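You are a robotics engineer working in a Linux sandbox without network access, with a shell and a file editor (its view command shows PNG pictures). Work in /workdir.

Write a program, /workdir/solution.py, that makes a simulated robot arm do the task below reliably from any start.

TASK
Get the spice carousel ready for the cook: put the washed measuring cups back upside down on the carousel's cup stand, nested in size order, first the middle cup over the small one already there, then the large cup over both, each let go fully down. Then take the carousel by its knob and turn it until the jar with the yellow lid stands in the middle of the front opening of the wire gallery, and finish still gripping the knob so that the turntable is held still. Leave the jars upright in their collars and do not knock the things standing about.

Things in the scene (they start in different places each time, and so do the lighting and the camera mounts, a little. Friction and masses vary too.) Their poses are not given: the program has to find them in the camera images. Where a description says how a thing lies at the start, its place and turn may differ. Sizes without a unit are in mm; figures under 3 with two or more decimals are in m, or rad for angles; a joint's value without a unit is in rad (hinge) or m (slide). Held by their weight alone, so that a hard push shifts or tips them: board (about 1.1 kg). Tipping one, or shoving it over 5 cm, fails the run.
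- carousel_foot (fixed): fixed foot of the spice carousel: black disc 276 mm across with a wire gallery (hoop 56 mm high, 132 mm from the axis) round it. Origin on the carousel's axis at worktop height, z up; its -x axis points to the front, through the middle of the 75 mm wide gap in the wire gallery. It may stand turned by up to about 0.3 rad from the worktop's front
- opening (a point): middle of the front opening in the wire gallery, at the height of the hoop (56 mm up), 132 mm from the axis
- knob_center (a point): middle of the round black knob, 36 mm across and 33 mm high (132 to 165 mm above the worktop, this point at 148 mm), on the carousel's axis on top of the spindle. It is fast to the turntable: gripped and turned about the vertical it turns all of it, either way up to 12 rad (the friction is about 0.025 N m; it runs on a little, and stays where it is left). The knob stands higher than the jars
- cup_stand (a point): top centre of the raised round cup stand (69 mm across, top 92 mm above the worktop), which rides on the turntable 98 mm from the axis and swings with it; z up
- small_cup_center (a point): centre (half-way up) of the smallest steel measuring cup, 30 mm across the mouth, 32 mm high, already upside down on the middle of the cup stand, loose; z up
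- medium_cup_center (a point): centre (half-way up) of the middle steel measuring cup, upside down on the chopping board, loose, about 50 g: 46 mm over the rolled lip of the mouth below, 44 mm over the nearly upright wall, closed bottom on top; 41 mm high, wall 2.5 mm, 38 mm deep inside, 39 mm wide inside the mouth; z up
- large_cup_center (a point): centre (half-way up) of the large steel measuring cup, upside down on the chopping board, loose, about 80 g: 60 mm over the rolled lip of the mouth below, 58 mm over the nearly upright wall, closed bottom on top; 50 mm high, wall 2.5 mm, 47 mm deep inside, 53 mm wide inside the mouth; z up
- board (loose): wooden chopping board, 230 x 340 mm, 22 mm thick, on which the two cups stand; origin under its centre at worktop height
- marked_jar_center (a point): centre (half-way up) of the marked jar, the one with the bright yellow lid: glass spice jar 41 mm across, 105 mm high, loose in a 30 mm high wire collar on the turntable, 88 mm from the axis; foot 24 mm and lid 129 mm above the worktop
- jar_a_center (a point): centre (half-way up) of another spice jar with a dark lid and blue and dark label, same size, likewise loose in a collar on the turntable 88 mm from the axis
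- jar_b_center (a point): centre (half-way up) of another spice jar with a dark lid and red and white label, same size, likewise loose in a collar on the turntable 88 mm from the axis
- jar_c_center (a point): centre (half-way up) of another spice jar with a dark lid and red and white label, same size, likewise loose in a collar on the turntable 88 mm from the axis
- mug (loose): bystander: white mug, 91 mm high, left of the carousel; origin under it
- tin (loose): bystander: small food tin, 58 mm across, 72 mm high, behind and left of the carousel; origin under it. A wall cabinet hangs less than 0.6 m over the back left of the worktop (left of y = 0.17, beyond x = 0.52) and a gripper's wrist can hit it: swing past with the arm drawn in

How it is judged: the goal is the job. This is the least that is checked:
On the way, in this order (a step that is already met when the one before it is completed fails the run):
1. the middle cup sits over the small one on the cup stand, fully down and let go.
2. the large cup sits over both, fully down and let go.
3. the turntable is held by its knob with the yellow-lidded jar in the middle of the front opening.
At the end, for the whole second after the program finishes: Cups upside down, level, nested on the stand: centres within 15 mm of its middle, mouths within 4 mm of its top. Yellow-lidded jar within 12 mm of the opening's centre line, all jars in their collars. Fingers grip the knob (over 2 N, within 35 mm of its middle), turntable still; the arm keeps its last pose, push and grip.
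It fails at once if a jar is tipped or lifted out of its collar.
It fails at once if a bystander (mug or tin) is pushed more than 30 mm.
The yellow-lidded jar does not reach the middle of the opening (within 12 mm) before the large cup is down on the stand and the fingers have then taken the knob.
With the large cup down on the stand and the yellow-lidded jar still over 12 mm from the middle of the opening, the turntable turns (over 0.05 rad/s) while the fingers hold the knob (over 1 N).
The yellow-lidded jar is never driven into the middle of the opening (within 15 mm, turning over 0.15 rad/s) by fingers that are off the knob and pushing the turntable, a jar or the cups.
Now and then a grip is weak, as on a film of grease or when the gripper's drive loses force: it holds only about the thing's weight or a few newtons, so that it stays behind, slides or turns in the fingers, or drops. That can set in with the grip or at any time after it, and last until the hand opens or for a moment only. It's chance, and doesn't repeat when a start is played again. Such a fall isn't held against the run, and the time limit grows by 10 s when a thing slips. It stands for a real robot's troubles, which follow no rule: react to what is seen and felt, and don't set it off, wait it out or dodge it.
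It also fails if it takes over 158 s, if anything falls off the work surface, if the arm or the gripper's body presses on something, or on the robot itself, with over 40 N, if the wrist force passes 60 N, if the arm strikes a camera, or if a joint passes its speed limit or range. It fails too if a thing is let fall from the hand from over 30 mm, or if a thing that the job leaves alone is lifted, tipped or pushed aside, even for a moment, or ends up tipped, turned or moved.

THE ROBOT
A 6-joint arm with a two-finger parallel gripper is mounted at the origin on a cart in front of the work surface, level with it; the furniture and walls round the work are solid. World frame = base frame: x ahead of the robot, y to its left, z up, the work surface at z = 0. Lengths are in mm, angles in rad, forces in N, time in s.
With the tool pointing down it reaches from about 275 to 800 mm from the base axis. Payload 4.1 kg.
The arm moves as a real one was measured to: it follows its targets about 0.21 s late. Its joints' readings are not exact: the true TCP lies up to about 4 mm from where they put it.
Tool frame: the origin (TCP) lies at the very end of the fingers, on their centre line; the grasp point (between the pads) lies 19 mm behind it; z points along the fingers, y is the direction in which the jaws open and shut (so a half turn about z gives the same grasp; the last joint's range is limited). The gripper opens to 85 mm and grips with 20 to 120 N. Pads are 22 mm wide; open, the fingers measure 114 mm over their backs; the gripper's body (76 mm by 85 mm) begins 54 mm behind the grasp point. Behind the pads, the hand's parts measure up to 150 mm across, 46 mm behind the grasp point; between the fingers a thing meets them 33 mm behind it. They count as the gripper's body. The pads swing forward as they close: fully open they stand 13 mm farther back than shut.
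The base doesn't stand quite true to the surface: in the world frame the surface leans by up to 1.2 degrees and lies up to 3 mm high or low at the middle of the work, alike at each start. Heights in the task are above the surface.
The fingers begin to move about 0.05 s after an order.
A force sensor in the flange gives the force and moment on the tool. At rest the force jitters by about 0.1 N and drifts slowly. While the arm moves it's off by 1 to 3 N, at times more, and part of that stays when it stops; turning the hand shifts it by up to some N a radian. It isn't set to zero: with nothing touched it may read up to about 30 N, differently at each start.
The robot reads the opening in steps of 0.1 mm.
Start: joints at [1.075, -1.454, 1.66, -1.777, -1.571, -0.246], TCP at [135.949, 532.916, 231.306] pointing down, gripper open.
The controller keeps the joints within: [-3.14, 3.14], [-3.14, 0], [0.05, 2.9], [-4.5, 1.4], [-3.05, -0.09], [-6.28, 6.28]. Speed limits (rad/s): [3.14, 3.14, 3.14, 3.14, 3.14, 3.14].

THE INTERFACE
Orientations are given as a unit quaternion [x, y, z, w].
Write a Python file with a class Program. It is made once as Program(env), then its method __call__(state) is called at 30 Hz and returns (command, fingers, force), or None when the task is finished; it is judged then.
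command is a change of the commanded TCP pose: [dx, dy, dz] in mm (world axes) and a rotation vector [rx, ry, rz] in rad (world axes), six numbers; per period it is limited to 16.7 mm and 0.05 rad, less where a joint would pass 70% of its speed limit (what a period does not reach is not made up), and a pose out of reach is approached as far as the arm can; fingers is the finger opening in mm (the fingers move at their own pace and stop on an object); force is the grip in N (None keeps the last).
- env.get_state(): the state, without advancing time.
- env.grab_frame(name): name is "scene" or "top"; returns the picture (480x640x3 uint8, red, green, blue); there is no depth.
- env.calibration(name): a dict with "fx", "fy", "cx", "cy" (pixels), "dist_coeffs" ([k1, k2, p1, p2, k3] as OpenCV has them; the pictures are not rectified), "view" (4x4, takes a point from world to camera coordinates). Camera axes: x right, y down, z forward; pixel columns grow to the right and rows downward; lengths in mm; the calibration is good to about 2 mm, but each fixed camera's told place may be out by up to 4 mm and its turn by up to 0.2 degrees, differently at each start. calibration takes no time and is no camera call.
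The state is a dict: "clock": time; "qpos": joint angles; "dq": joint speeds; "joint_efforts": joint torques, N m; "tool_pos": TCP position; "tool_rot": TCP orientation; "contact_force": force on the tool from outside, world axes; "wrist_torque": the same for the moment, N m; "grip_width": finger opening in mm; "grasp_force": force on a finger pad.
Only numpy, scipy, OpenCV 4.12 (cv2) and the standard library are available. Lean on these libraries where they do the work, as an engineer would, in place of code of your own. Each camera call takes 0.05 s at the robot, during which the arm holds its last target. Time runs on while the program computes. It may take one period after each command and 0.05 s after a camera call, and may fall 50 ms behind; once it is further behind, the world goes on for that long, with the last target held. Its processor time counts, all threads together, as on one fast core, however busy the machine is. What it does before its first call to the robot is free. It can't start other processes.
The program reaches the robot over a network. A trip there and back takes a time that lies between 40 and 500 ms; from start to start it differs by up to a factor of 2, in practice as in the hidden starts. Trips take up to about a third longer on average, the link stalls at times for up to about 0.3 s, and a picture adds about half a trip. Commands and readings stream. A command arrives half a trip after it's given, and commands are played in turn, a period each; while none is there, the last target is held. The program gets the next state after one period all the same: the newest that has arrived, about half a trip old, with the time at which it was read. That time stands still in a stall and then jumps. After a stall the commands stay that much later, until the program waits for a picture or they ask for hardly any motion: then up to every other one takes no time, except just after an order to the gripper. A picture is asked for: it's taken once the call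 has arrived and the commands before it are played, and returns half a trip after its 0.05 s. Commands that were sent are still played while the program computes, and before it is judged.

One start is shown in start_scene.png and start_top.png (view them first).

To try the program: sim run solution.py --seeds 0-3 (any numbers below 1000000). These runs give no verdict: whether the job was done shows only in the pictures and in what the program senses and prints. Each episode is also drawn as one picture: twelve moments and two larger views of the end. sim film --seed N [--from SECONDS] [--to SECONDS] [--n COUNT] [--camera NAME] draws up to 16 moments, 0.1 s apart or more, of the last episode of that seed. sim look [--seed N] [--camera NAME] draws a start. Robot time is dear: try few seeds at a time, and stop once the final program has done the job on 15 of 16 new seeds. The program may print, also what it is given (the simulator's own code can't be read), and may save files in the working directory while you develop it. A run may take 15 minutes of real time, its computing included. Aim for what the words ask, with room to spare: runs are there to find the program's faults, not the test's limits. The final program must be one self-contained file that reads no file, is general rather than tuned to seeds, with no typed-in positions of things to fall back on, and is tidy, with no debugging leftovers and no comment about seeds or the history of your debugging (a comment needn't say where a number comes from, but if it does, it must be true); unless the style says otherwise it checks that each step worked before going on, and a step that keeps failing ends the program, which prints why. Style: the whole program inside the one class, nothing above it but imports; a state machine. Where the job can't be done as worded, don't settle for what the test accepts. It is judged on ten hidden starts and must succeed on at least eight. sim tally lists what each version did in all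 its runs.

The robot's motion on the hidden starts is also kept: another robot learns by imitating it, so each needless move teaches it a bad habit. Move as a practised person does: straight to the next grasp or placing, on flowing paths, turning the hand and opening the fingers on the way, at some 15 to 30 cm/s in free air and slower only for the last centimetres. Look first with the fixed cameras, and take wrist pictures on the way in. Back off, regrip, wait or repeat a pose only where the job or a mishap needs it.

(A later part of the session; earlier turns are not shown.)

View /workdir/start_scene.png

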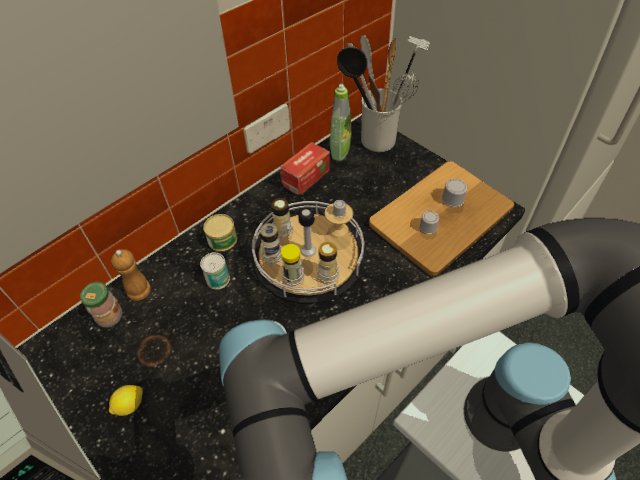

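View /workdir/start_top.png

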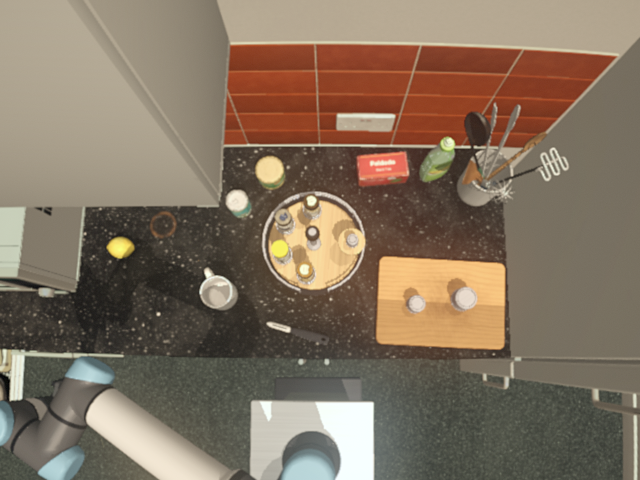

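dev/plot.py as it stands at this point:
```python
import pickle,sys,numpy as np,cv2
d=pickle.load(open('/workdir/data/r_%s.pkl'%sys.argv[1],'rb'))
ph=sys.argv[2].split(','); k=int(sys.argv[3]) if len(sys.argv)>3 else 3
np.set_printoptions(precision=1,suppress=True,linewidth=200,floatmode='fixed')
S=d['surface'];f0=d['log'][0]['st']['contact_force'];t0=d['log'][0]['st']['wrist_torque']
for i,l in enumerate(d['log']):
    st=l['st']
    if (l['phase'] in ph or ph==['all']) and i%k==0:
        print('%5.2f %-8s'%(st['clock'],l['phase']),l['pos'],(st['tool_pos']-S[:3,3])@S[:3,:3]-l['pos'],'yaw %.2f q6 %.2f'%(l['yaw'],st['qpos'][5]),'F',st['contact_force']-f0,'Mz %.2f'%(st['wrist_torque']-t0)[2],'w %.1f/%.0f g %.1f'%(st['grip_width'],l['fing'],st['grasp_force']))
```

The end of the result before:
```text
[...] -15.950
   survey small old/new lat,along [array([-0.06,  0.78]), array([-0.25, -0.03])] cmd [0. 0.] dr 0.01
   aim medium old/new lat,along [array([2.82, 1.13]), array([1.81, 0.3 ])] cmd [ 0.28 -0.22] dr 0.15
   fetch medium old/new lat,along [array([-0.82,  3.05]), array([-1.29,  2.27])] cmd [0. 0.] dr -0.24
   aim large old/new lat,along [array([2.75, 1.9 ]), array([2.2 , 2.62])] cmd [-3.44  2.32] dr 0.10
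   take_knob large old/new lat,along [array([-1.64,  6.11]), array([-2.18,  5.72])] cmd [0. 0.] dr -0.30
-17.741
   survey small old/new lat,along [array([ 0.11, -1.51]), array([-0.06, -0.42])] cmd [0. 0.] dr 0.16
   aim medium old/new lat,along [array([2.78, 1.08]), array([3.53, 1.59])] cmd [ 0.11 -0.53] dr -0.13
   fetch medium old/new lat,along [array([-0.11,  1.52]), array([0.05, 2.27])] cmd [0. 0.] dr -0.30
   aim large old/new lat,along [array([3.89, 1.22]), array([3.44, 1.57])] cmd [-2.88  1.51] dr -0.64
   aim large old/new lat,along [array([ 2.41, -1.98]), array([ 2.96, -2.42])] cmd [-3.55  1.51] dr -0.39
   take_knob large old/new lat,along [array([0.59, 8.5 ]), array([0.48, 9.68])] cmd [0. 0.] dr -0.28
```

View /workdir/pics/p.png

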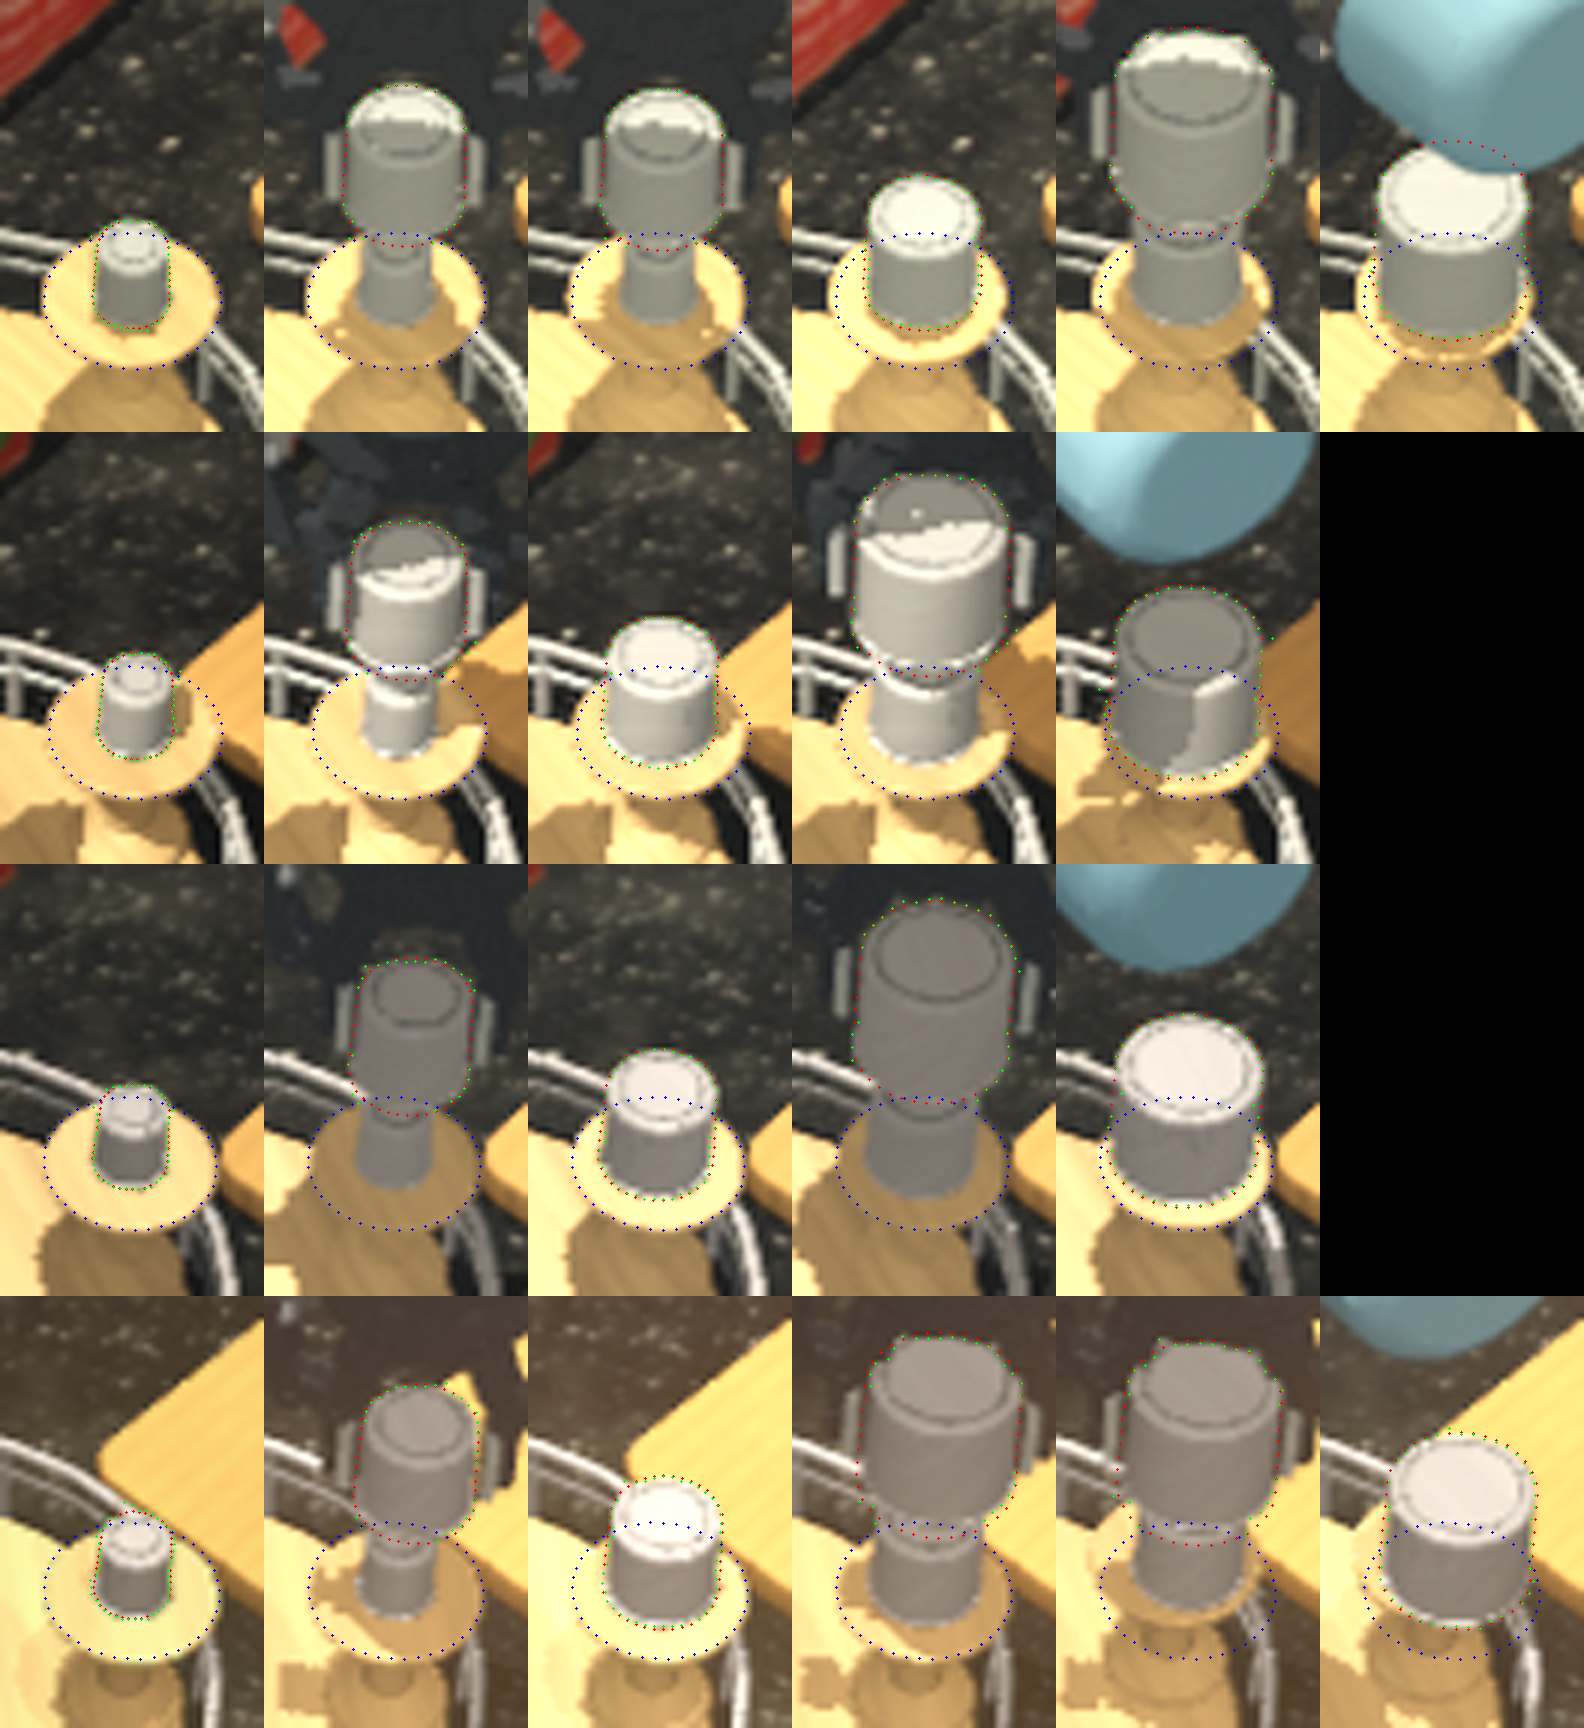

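```bash
cd /workdir/dev; python3 plot.py -17.741 all 3 | awk '$1>14 && $1<27.5'; sim film --seed 4 --from 18 --to 26 --n 16 --camera scene
```

```text
14.57 carry    [ 479.9 -380.3   36.7] [ 0.3 -0.3 -1.8] yaw -2.49 q6 0.02 F [1.7 6.7 9.4] Mz 0.05 w 59.5/0 g 20.3
14.68 carry    [ 479.9 -380.1   42.5] [ 0.3 -0.5 -7.7] yaw -2.49 q6 0.02 F [ 1.4  7.0 10.2] Mz 0.03 w 59.5/0 g 20.4
14.78 carry    [ 480.0 -379.0   55.2] [  0.3  -1.6 -20.4] yaw -2.49 q6 0.02 F [ 1.4  6.8 10.6] Mz 0.03 w 59.5/0 g 20.4
14.88 carry    [ 480.1 -375.5   73.7] [  0.1  -5.1 -38.9] yaw -2.49 q6 0.02 F [ 1.3  7.0 10.4] Mz 0.04 w 59.5/0 g 20.4
14.97 carry    [ 480.4 -366.9   97.0] [ -0.2 -13.7 -62.1] yaw -2.49 q6 0.02 F [2.1 6.3 8.4] Mz 0.02 w 59.5/0 g 20.3
15.07 carry    [ 481.0 -351.8  120.4] [ -1.1 -28.5 -85.0] yaw -2.49 q6 0.02 F [ 2.8  4.8 -1.0] Mz 0.05 w 59.4/0 g 21.3
15.18 carry    [ 481.8 -331.7  139.8] [  -1.9  -48.3 -101.2] yaw -2.49 q6 0.02 F [ 3.1  5.2 -2.1] Mz 0.04 w 59.4/0 g 21.3
15.28 carry    [ 482.7 -308.3  154.8] [  -2.8  -71.1 -108.4] yaw -2.49 q6 0.02 F [ 3.1  3.6 -1.1] Mz 0.02 w 59.4/0 g 21.3
15.38 carry    [ 483.6 -282.8  166.1] [  -3.6  -94.8 -106.5] yaw -2.49 q6 0.02 F [ 3.6  4.1 -1.4] Mz 0.03 w 59.4/0 g 21.3
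15.47 carry    [ 484.7 -256.1  174.3] [  -4.3 -116.5  -96.4] yaw -2.49 q6 0.03 F [ 2.5  4.6 -1.5] Mz 0.03 w 59.4/0 g 21.3
15.57 carry    [ 485.7 -228.8  179.9] [  -4.7 -134.0  -80.8] yaw -2.49 q6 0.04 F [ 2.6  4.0 -0.6] Mz 0.05 w 59.4/0 g 21.3
15.68 carry    [ 486.8 -201.2  183.6] [  -4.9 -146.7  -63.6] yaw -2.49 q6 0.05 F [ 2.6  3.3 -0.1] Mz 0.04 w 59.4/0 g 21.3
15.78 carry    [ 487.8 -173.3  185.6] [  -5.1 -155.0  -47.5] yaw -2.49 q6 0.08 F [2.9 3.4 0.0] Mz 0.03 w 59.4/0 g 21.3
15.88 carry    [ 488.9 -145.5  186.6] [  -5.2 -160.1  -33.6] yaw -2.49 q6 0.11 F [4.3 3.6 0.5] Mz 0.03 w 59.4/0 g 21.3
15.97 carry    [ 489.8 -121.3  186.2] [  -5.1 -159.3  -21.8] yaw -2.49 q6 0.14 F [ 2.7  4.5 -0.7] Mz 0.04 w 59.4/0 g 21.3
16.07 carry    [ 490.5 -103.3  183.9] [  -4.7 -151.1  -11.1] yaw -2.49 q6 0.17 F [ 1.5  3.1 -0.4] Mz 0.03 w 59.4/0 g 21.3
16.18 carry    [490.9 -92.4 178.5] [  -4.0 -134.9    0.1] yaw -2.49 q6 0.21 F [ 1.8  4.7 -1.2] Mz 0.03 w 59.4/0 g 21.3
16.27 carry    [491.0 -89.7 170.8] [  -3.1 -110.0   11.7] yaw -2.49 q6 0.26 F [ 2.8  4.6 -0.3] Mz 0.04 w 59.4/0 g 21.3
16.38 carry    [491.0 -89.7 167.8] [ -2.0 -82.5  17.0] yaw -2.49 q6 0.30 F [ 2.3  5.1 -0.9] Mz 0.05 w 57.6/0 g 27.2
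16.48 aim      [491.0 -89.7 167.8] [ -1.0 -56.5  17.9] yaw -2.49 q6 0.35 F [1.7 5.0 0.6] Mz 0.04 w 57.6/0 g 27.2
16.57 aim      [491.0 -89.7 167.8] [ -0.4 -34.2  17.1] yaw -2.49 q6 0.38 F [ 4.0  2.9 -1.1] Mz 0.04 w 57.6/0 g 27.2
16.68 lower    [491.0 -89.7 167.6] [ -0.1 -17.7  14.3] yaw -2.49 q6 0.41 F [ 3.5  4.1 -0.2] Mz 0.04 w 57.6/0 g 27.2
17.36 lower    [491.3 -89.5 164.5] [-0.3 -0.2  3.3] yaw -2.49 q6 0.45 F [ 2.8  5.0 -0.3] Mz 0.01 w 57.6/0 g 27.2
17.46 lower    [491.5 -89.3 157.6] [-0.5 -0.4 10.2] yaw -2.49 q6 0.45 F [ 2.7  4.7 -0.1] Mz 0.04 w 57.6/0 g 27.2
17.56 lower    [491.5 -89.3 149.6] [-0.6 -0.4 18.2] yaw -2.49 q6 0.45 F [ 3.1  4.8 -0.1] Mz 0.05 w 57.6/0 g 27.2
17.66 lower    [491.5 -89.3 145.2] [-0.6 -0.4 22.6] yaw -2.49 q6 0.45 F [ 3.0  5.0 -0.2] Mz 0.03 w 57.6/0 g 27.2
17.76 lower    [491.5 -89.3 144.2] [-0.5 -0.4 23.4] yaw -2.49 q6 0.45 F [3.3 4.8 0.0] Mz 0.03 w 57.6/0 g 27.2
17.86 lower    [491.5 -89.3 143.9] [-0.4 -0.3 22.2] yaw -2.49 q6 0.45 F [2.8 4.8 0.4] Mz 0.04 w 57.6/0 g 27.2
17.96 lower    [491.5 -89.3 143.6] [-0.2 -0.2 18.4] yaw -2.49 q6 0.45 F [ 3.3  5.4 -0.3] Mz 0.04 w 57.6/0 g 27.2
18.06 lower    [491.5 -89.3 143.3] [-0.1 -0.1 12.6] yaw -2.49 q6 0.45 F [3.1 4.6 0.4] Mz 0.03 w 57.6/0 g 27.2
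18.16 lower    [491.5 -89.3 143.0] [-0.1 -0.0  7.3] yaw -2.49 q6 0.45 F [ 3.5  5.2 -0.8] Mz 0.03 w 57.6/0 g 27.2
18.26 lower    [491.5 -89.3 142.7] [-0.1  0.0  4.2] yaw -2.49 q6 0.45 F [ 3.1  4.5 -1.3] Mz 0.03 w 57.6/0 g 27.2
18.36 lower    [491.5 -89.3 142.4] [-0.1  0.0  2.7] yaw -2.49 q6 0.45 F [ 3.5  4.3 -1.1] Mz 0.03 w 57.6/0 g 27.2
18.46 lower    [491.5 -89.3 142.1] [-0.1  0.0  2.1] yaw -2.49 q6 0.45 F [ 2.9  4.8 -0.1] Mz 0.03 w 57.6/0 g 27.2
18.56 lower    [491.5 -89.3 141.8] [-0.0  0.0  1.9] yaw -2.49 q6 0.45 F [ 2.7  4.8 -0.3] Mz 0.04 w 57.6/0 g 27.3
18.66 lower    [491.5 -89.3 141.4] [-0.0  0.0  1.9] yaw -2.49 q6 0.45 F [ 2.7  5.0 -0.6] Mz 0.03 w 57.6/0 g 27.3
18.76 lower    [491.5 -89.3 139.0] [-0.0  0.0  4.0] yaw -2.49 q6 0.45 F [2.7 5.0 0.9] Mz 0.03 w 57.6/0 g 27.3
18.86 lower    [491.5 -89.3 133.6] [ 0.0 -0.0  9.2] yaw -2.49 q6 0.45 F [2.4 4.7 2.2] Mz 0.03 w 57.6/0 g 27.4
18.96 lower    [491.5 -89.3 136.4] [ 0.1 -0.0  6.2] yaw -2.49 q6 0.45 F [2.6 4.7 3.1] Mz 0.04 w 57.6/0 g 27.5
19.06 lower    [491.5 -89.3 144.6] [ 0.1 -0.1 -2.2] yaw -2.49 q6 0.45 F [2.8 5.0 4.2] Mz 0.03 w 57.6/0 g 27.6
19.16 lower    [491.5 -89.3 156.9] [  0.2  -0.1 -14.8] yaw -2.49 q6 0.45 F [2.9 5.2 6.2] Mz 0.05 w 57.6/0 g 27.7
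19.26 lower    [491.5 -89.3 165.1] [  0.5  -0.1 -24.0] yaw -2.49 q6 0.45 F [ 3.1  5.9 11.6] Mz 0.03 w 57.6/0 g 28.2
19.36 lower    [491.5 -89.3 167.8] [  0.4  -0.0 -29.5] yaw -2.49 q6 0.45 F [2.6 5.0 0.0] Mz 0.02 w 57.6/0 g 27.1
19.46 aim      [491.5 -89.3 167.8] [ -0.2   0.1 -31.1] yaw -2.49 q6 0.45 F [ 2.9  5.1 -1.1] Mz 0.02 w 57.6/0 g 27.1
19.56 aim      [491.5 -89.3 167.8] [ -0.1   0.0 -27.7] yaw -2.49 q6 0.45 F [ 3.3  4.8 -1.3] Mz 0.03 w 57.6/0 g 27.1
19.66 lower    [491.5 -89.3 167.6] [  0.0   0.0 -19.7] yaw -2.49 q6 0.45 F [ 2.7  4.7 -0.8] Mz 0.05 w 57.6/0 g 27.1
20.35 lower    [491.0 -89.7 164.6] [0.5 0.4 3.2] yaw -2.49 q6 0.45 F [ 2.9  4.9 -0.9] Mz 0.02 w 57.6/0 g 27.1
20.45 lower    [490.7 -89.9 157.6] [ 0.8  0.6 10.1] yaw -2.49 q6 0.45 F [ 3.1  5.1 -0.8] Mz 0.04 w 57.6/0 g 27.1
20.55 lower    [490.6 -90.0 149.6] [ 0.9  0.7 18.2] yaw -2.49 q6 0.45 F [ 3.0  4.7 -0.8] Mz 0.03 w 57.6/0 g 27.1
20.65 lower    [490.6 -90.0 145.2] [ 0.9  0.7 22.6] yaw -2.49 q6 0.45 F [ 3.1  5.0 -0.9] Mz 0.02 w 57.6/0 g 27.1
20.75 lower    [490.6 -90.0 144.2] [ 0.9  0.7 23.4] yaw -2.49 q6 0.45 F [ 3.1  5.0 -0.8] Mz 0.03 w 57.6/0 g 27.1
20.85 lower    [490.6 -90.0 143.9] [ 0.7  0.5 22.2] yaw -2.49 q6 0.45 F [2.8 4.5 0.0] Mz 0.03 w 57.6/0 g 27.1
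20.95 lower    [490.6 -90.0 143.6] [ 0.5  0.3 18.5] yaw -2.49 q6 0.45 F [ 2.3  5.1 -0.2] Mz 0.05 w 57.6/0 g 27.1
21.05 lower    [490.6 -90.0 143.3] [ 0.2  0.1 12.7] yaw -2.49 q6 0.45 F [ 2.6  4.7 -0.9] Mz 0.03 w 57.6/0 g 27.1
21.15 lower    [490.6 -90.0 143.0] [0.1 0.1 7.4] yaw -2.49 q6 0.45 F [2.5 4.9 0.2] Mz 0.04 w 57.6/0 g 27.1
21.25 lower    [490.6 -90.0 142.7] [-0.0  0.0  4.2] yaw -2.49 q6 0.45 F [ 2.7  4.9 -0.1] Mz 0.04 w 57.6/0 g 27.1
21.35 lower    [490.6 -90.0 142.4] [-0.0  0.0  2.8] yaw -2.49 q6 0.45 F [2.9 5.1 1.1] Mz 0.02 w 57.6/0 g 27.2
21.45 lower    [490.6 -90.0 142.1] [-0.0  0.0  2.2] yaw -2.49 q6 0.45 F [ 3.3  4.9 -0.2] Mz 0.03 w 57.6/0 g 27.1
21.55 lower    [490.6 -90.0 141.8] [-0.0  0.0  1.9] yaw -2.49 q6 0.45 F [ 3.0  5.2 -0.2] Mz 0.04 w 57.6/0 g 27.1
21.65 lower    [490.6 -90.0 141.5] [-0.0  0.0  1.8] yaw -2.49 q6 0.45 F [3.1 5.3 0.1] Mz 0.02 w 57.6/0 g 27.1
21.75 lower    [490.6 -90.0 140.1] [-0.0  0.0  2.9] yaw -2.49 q6 0.45 F [2.9 5.3 0.2] Mz 0.02 w 57.6/0 g 27.1
21.85 lower    [490.6 -90.0 135.7] [-0.0  0.0  7.0] yaw -2.49 q6 0.45 F [2.8 5.3 0.2] Mz 0.03 w 57.6/0 g 27.1
21.95 lower    [490.6 -90.0 129.0] [-0.0  0.0 13.4] yaw -2.49 q6 0.45 F [2.9 5.1 0.3] Mz 0.03 w 57.6/0 g 27.1
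22.05 lower    [490.6 -90.0 122.0] [-0.0  0.0 20.1] yaw -2.49 q6 0.45 F [3.4 5.4 0.3] Mz 0.03 w 57.6/0 g 27.1
22.15 lower    [490.6 -90.0 115.1] [-0.0  0.0 26.7] yaw -2.49 q6 0.45 F [3.5 5.2 0.1] Mz 0.02 w 57.6/0 g 27.1
22.25 lower    [490.6 -90.0 108.9] [ 0.0  0.0 32.0] yaw -2.49 q6 0.45 F [3.4 5.7 0.0] Mz 0.04 w 57.6/0 g 27.1
22.35 lower    [490.6 -90.0 105.5] [ 0.1 -0.0 32.9] yaw -2.49 q6 0.45 F [ 3.8  5.2 -0.4] Mz 0.02 w 57.6/0 g 27.1
22.45 lower    [490.6 -90.0 104.8] [ 0.1 -0.0 29.1] yaw -2.49 q6 0.45 F [ 3.1  5.8 -0.8] Mz 0.03 w 57.6/0 g 27.1
22.55 lower    [490.6 -90.0 104.6] [ 0.1 -0.0 23.4] yaw -2.49 q6 0.45 F [ 3.3  5.0 -0.3] Mz 0.04 w 57.6/0 g 27.1
22.65 lower    [490.6 -90.0 104.4] [ 0.0 -0.0 17.1] yaw -2.49 q6 0.45 F [ 2.9  5.3 -0.3] Mz 0.03 w 57.6/0 g 27.1
22.75 lower    [490.6 -90.0 104.2] [ 0.0 -0.0 10.9] yaw -2.49 q6 0.45 F [2.2 5.3 0.1] Mz 0.02 w 57.6/0 g 27.1
22.85 lower    [490.6 -90.0 104.0] [-0.0  0.0  6.1] yaw -2.49 q6 0.45 F [ 2.6  4.6 -0.9] Mz 0.05 w 57.6/0 g 27.1
22.95 release  [490.6 -90.0 103.8] [ 0.1 -0.0  3.3] yaw -2.49 q6 0.45 F [3.4 5.9 6.6] Mz 0.06 w 57.6/78 g 27.7
23.05 release  [490.6 -90.0 103.8] [ 0.7 -0.3  2.7] yaw -2.49 q6 0.45 F [ 2.7  6.0 15.7] Mz 0.10 w 57.6/78 g 28.4
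23.15 take_knob [490.6 -90.0 104.8] [ 1.1 -0.5  1.6] yaw -2.49 q6 0.45 F [ 1.8  5.3 21.5] Mz 0.15 w 57.6/78 g 28.8
23.25 take_knob [490.6 -90.0 108.2] [ 1.3 -0.6 -1.9] yaw -2.51 q6 0.45 F [ 1.3  5.2 24.8] Mz 0.17 w 57.6/78 g 29.0
23.35 take_knob [490.6 -90.0 116.8] [  1.4  -0.7 -10.6] yaw -2.57 q6 0.45 F [ 1.2  5.1 27.2] Mz 0.18 w 57.6/78 g 29.2
23.45 take_knob [490.7 -89.9 130.3] [  0.0  -0.1 -26.0] yaw -2.64 q6 0.45 F [3.0 4.9 0.4] Mz 0.03 w 69.2/78 g 0.0
23.55 take_knob [491.0 -89.6 148.6] [ -0.3  -0.5 -44.6] yaw -2.74 q6 0.45 F [3.2 5.0 0.5] Mz 0.02 w 78.0/78 g 0.0
23.65 take_knob [492.3 -87.8 170.4] [ -1.7  -2.1 -66.1] yaw -2.85 q6 0.45 F [ 2.9  4.8 -0.1] Mz 0.02 w 78.0/78 g 0.0
23.75 take_knob [495.7 -83.3 187.7] [ -5.2  -6.7 -81.5] yaw -2.98 q6 0.46 F [ 3.0  5.1 -0.1] Mz 0.03 w 78.0/78 g 0.0
23.85 take_knob [502.1 -75.0 198.9] [-11.5 -15.0 -87.7] yaw -3.11 q6 0.50 F [ 3.8  4.9 -0.1] Mz 0.04 w 78.0/64 g 0.0
23.95 take_knob [512.6 -61.1 206.2] [-22.0 -28.9 -85.8] yaw -3.25 q6 0.55 F [ 3.9  3.8 -1.5] Mz 0.04 w 78.0/64 g 0.0
24.05 take_knob [526.0 -43.5 208.6] [-35.0 -46.3 -74.5] yaw -3.39 q6 0.63 F [ 5.3  6.0 -0.0] Mz 0.04 w 78.0/64 g 0.0
24.15 take_knob [537.1 -28.9 205.9] [-45.2 -60.2 -54.1] yaw -3.52 q6 0.72 F [ 5.0  5.0 -0.4] Mz 0.05 w 78.0/64 g 0.0
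24.25 take_knob [544.4 -19.3 199.2] [-50.2 -67.2 -29.3] yaw -3.65 q6 0.84 F [ 4.7  4.6 -1.1] Mz 0.07 w 75.6/64 g 0.0
24.35 take_knob [548.3 -14.2 187.5] [-49.9 -66.8  -2.4] yaw -3.77 q6 0.97 F [ 5.4  2.9 -1.1] Mz 0.07 w 64.3/64 g 0.0
24.45 take_knob [549.7 -12.3 170.0] [-44.2 -59.2  26.1] yaw -3.87 q6 1.13 F [ 5.0  3.5 -0.9] Mz 0.05 w 64.0/64 g 0.0
24.55 take_knob [550.0 -12.0 155.0] [-34.2 -46.2  48.2] yaw -3.95 q6 1.30 F [4.4 4.3 0.0] Mz 0.05 w 64.0/64 g 0.0
24.65 take_knob [550.0 -11.9 144.7] [-23.3 -31.8  60.5] yaw -4.01 q6 1.46 F [5.6 5.2 0.0] Mz 0.07 w 64.0/64 g 0.0
24.75 take_knob [550.0 -11.9 139.6] [-14.0 -19.3  63.1] yaw -4.05 q6 1.62 F [ 7.6  3.8 -0.0] Mz 0.06 w 64.0/64 g 0.0
24.85 take_knob [550.0 -11.9 138.0] [ -7.3 -10.4  57.5] yaw -4.06 q6 1.77 F [6.3 2.7 2.5] Mz 0.10 w 64.0/64 g 0.0
24.95 take_knob [550.0 -11.9 138.0] [-3.2 -5.0 45.3] yaw -4.06 q6 1.90 F [5.9 1.8 0.1] Mz 0.10 w 64.0/64 g 0.0
25.05 take_knob [550.0 -11.9 138.0] [-1.2 -2.2 31.1] yaw -4.06 q6 2.00 F [ 6.5  1.1 -1.9] Mz 0.07 w 64.0/0 g 0.0
25.15 take_knob [550.0 -11.9 138.0] [-0.4 -0.9 18.4] yaw -4.06 q6 2.08 F [6.0 2.2 0.3] Mz 0.06 w 64.0/0 g 0.0
25.84 turn     [550.6 -12.7 138.4] [ 1.0 -1.3  0.7] yaw -4.05 q6 2.20 F [ 23.4 -16.5  -0.5] Mz -0.02 w 35.1/0 g 28.0
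25.94 turn     [551.0 -13.2 138.7] [ 0.6 -0.8  0.4] yaw -4.03 q6 2.20 F [ 23.7 -16.2   0.2] Mz -0.02 w 35.1/0 g 28.0
26.04 turn     [551.2 -13.5 138.9] [ 0.4 -0.5  0.3] yaw -4.00 q6 2.20 F [ 23.5 -16.4   0.2] Mz -0.02 w 35.1/0 g 28.0
26.14 turn     [551.4 -13.7 139.0] [ 0.2 -0.3  0.2] yaw -3.97 q6 2.20 F [ 23.4 -16.1   0.0] Mz -0.03 w 35.1/0 g 28.0
26.24 turn     [551.5 -13.8 139.1] [ 0.2 -0.3  0.1] yaw -3.92 q6 2.20 F [ 22.7 -15.5  -0.1] Mz -0.04 w 35.1/0 g 28.0
26.34 turn     [551.6 -14.0 139.1] [ 0.1 -0.2  0.1] yaw -3.88 q6 2.20 F [ 19.8 -12.7  -1.0] Mz -0.05 w 35.1/0 g 27.8
26.44 turn     [551.6 -14.1 139.2] [ 0.1 -0.2  0.1] yaw -3.84 q6 2.19 F [ 16.9 -10.2  -1.2] Mz -0.04 w 35.1/0 g 27.6
26.54 turn     [551.7 -14.2 139.2] [ 0.1 -0.2  0.1] yaw -3.80 q6 2.17 F [14.7 -7.9 -1.6] Mz -0.03 w 35.1/0 g 27.5
26.64 turn     [551.8 -14.3 139.2] [ 0.1 -0.2  0.1] yaw -3.76 q6 2.14 F [13.6 -6.2 -1.8] Mz 0.01 w 35.1/0 g 27.5
26.74 turn     [551.8 -14.4 139.3] [ 0.1 -0.2  0.1] yaw -3.73 q6 2.11 F [13.3 -4.8 -2.5] Mz 0.00 w 35.1/0 g 27.4
26.84 turn     [551.9 -14.5 139.3] [ 0.1 -0.1  0.0] yaw -3.71 q6 2.07 F [12.7 -4.2 -2.9] Mz 0.01 w 35.1/0 g 27.4
26.94 turn     [552.0 -14.5 139.3] [ 0.1 -0.1  0.0] yaw -3.71 q6 2.02 F [12.3 -3.4 -3.3] Mz 0.01 w 35.1/0 g 27.3
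27.04 turn     [552.0 -14.6 139.3] [ 0.1 -0.1  0.0] yaw -3.71 q6 1.98 F [12.3 -2.7 -3.4] Mz 0.01 w 35.1/0 g 27.3
27.14 turn     [552.1 -14.7 139.3] [ 0.1 -0.1  0.0] yaw -3.71 q6 1.94 F [11.8 -1.4 -3.8] Mz -0.01 w 35.1/0 g 27.3
27.24 check    [552.1 -14.7 139.3] [ 0.1 -0.1  0.0] yaw -3.71 q6 1.91 F [11.9 -1.7 -3.5] Mz 0.03 w 35.1/0 g 27.3
picture: /workdir/dev/pics/part_0_4.png
```

```bash
cd /workdir/dev; cat > wg.py <<'E'
import pickle,sys
for key in sys.argv[1:]:
    d=pickle.load(open('/workdir/data/r_%s.pkl'%key,'rb')); print(key); last=(0,0);out=[]
    for l in d['log']:
        s=l['st'];v=(s['grip_width'],s['grasp_force'])
        if (v[1]>0 or last[1]>0) and (abs(v[0]-last[0])>.15 or abs(v[1]-last[1])>1.2): out.append('%.2f %s %.1f/%.1f'%(s['clock'],l['phase'][:3],*v)); last=v
    print(' | '.join(out))
E
python3 wg.py -14.495 -22.149 -8.552 -15.950 -17.741
```

View /workdir/dev/pics/part_0_4.png

```text
-14.495
6.69 clo 44.4/19.7 | 15.26 dow 44.4/20.9 | 15.46 dow 44.4/22.3 | 15.66 dow 44.4/23.6 | 16.32 gol 46.8/0.0 | 19.70 clo 59.1/20.2 | 30.00 dow 59.1/21.6 | 30.47 ope 59.1/22.8 | 30.83 tok 60.5/0.1 | 30.87 tok 65.0/0.0 | 33.93 kno 35.1/24.4 | 33.97 kno 35.1/28.3
-22.149
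6.88 fet 48.3/0.0 | 6.92 car 45.6/19.9 | 7.12 car 43.8/11.7 | 7.17 car 43.9/5.2 | 7.25 car 43.9/3.7 | 7.71 car 43.2/27.4 | 15.57 rel 43.2/28.9 | 15.77 fet 43.3/30.1 | 16.13 fet 46.8/0.0 | 19.01 car 58.8/20.5 | 25.55 tak 58.8/21.7 | 25.91 tak 61.2/0.0 | 28.39 tur 35.2/24.1
-8.552
7.26 car 43.6/21.5 | 14.20 fet 44.1/3.9 | 14.23 fet 48.3/0.0 | 16.92 car 60.9/20.3 | 17.55 car 60.8/22.0 | 23.59 tak 61.4/8.0 | 23.62 tak 65.5/0.0 | 26.09 tur 35.1/28.5
-15.950
6.78 car 43.9/21.1 | 12.98 fet 43.9/22.4 | 13.02 fet 44.5/7.4 | 13.05 fet 48.6/0.0 | 16.02 car 60.9/20.7 | 22.12 rel 60.8/22.3 | 22.68 tak 61.4/8.8 | 22.72 tak 65.5/0.0 | 25.19 tur 35.3/21.7
-17.741
6.04 fet 53.3/0.0 | 6.08 fet 48.3/0.0 | 6.11 car 45.7/19.4 | 11.26 rel 45.7/21.0 | 11.69 fet 48.0/0.0 | 14.57 car 59.5/20.3 | 16.31 car 58.5/6.4 | 16.34 car 57.6/27.2 | 19.29 low 57.6/28.4 | 19.36 low 57.6/27.1 | 23.05 rel 57.6/28.4 | 23.38 tak 60.0/0.0 | 25.81 tur 35.1/28.0
```

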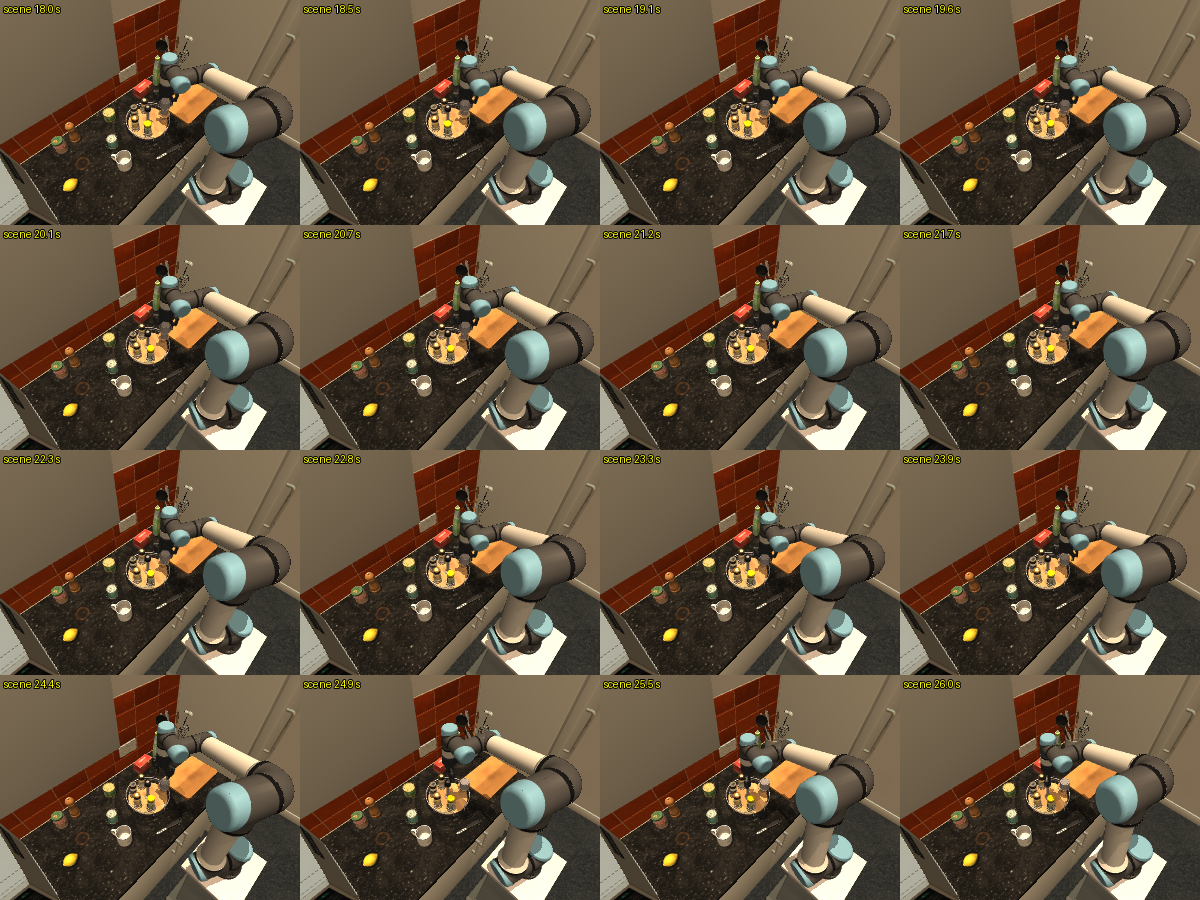

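```bash
cd /workdir/dev; cat > tq.py <<'E'
import pickle,numpy as np,cv2
np.set_printoptions(precision=3,suppress=True,linewidth=200)
for key,t0,t1 in (('-22.149',11.0,12.0),('-17.741',18.5,19.35),('-17.741',22.8,23.4),('-14.495',33.5,34.5)):
    d=pickle.load(open('/workdir/data/r_%s.pkl'%key,'rb'));L=[l for l in d['log'] if t0<=l['st']['clock']<=t1]
    y=L[0]['yaw'];B=np.array([[np.cos(y),np.sin(y),0],[-np.sin(y),np.cos(y),0],[0,0,1]])
    f=np.mean([l['st']['contact_force'] for l in L[:3]],0);m=np.mean([l['st']['wrist_torque'] for l in L[:3]],0);print(key)
    for l in L[::3]: print(B@(l['st']['contact_force']-f),B@(l['st']['wrist_torque']-m))
d=pickle.load(open('/workdir/data/r_-17.741.pkl','rb'))
cv2.imwrite('/workdir/pics/p.png',np.hstack([cv2.resize(q['im'][180:310,250:390,::-1],None,fx=4,fy=4,interpolation=cv2.INTER_CUBIC) for q in (d['pics'][1],d['pics'][-2],d['pics'][-1])]))
E
python3 tq.py
```

View /workdir/pics/p.png

```text
-22.149
[-0.196  0.33  -0.222] [ 0.003 -0.     0.006]
[-0.437  0.362 -0.639] [-0.009  0.003 -0.019]
[-0.226  0.296  0.155] [-0.008 -0.02   0.001]
[-0.133  0.291  3.289] [-0.122  0.027  0.002]
[-0.216  0.08   4.869] [-0.201  0.047  0.006]
[-0.352  0.256  6.543] [-0.253  0.106 -0.001]
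[-0.405 -0.352  7.582] [-0.306  0.184 -0.001]
[-0.538 -0.071  8.979] [-0.383  0.234 -0.009]
[-0.861 -0.414 10.242] [-0.467  0.308  0.002]
[-1.019 -0.385 10.282] [-0.47   0.362 -0.012]
-17.741
[-0.025  0.223  0.164] [ 0.     0.007 -0.01 ]
[-0.224 -0.007 -0.146] [-0.009 -0.01  -0.005]
[-0.184  0.099  0.52 ] [ 0.008 -0.001 -0.002]
[ 0.044 -0.076  1.641] [-0.056 -0.053 -0.003]
[ 0.099 -0.384  3.489] [-0.102 -0.061  0.018]
[-0.182 -0.396  4.418] [-0.137 -0.006  0.007]
[-0.069 -0.211  5.471] [-0.162  0.029 -0.008]
[-0.644 -0.716  9.641] [-0.35   0.222  0.   ]
[-1.285 -1.116 11.853] [-0.763  0.365  0.001]
-17.741
[ 0.009 -0.623  0.071] [-0.006 -0.005 -0.015]
[-0.332 -0.238  0.789] [-0.106 -0.015  0.   ]
[-0.733 -1.415 13.714] [0.073 0.122 0.043]
[ 0.417 -1.224 20.203] [ 0.107 -0.087  0.082]
[ 0.405 -1.39  24.164] [ 0.1   -0.213  0.122]
[ 0.913 -1.374 26.82 ] [ 0.075 -0.271  0.146]
-14.495
[-0.037 -0.084  0.136] [-0.001  0.01  -0.015]
[-0.266 -0.005 -0.192] [ 0.005 -0.003  0.006]
[-0.081 -0.074  0.007] [0.006 0.017 0.008]
[-0.058 -0.061 -0.197] [-0.009 -0.026 -0.002]
[-0.109  0.003 -0.158] [-0.017  0.002  0.01 ]
[-14.413  -1.841  -2.019] [-0.493  3.495 -0.136]
[-13.954  -1.871  -2.322] [-0.549  3.439 -0.115]
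[-13.908  -2.009  -2.212] [-0.509  3.431 -0.114]
[-14.039  -1.869  -2.207] [-0.522  3.428 -0.126]
[-14.022  -2.035  -2.271] [-0.524  3.438 -0.119]
[-13.899  -1.885  -1.968] [-0.523  3.414 -0.135]
```

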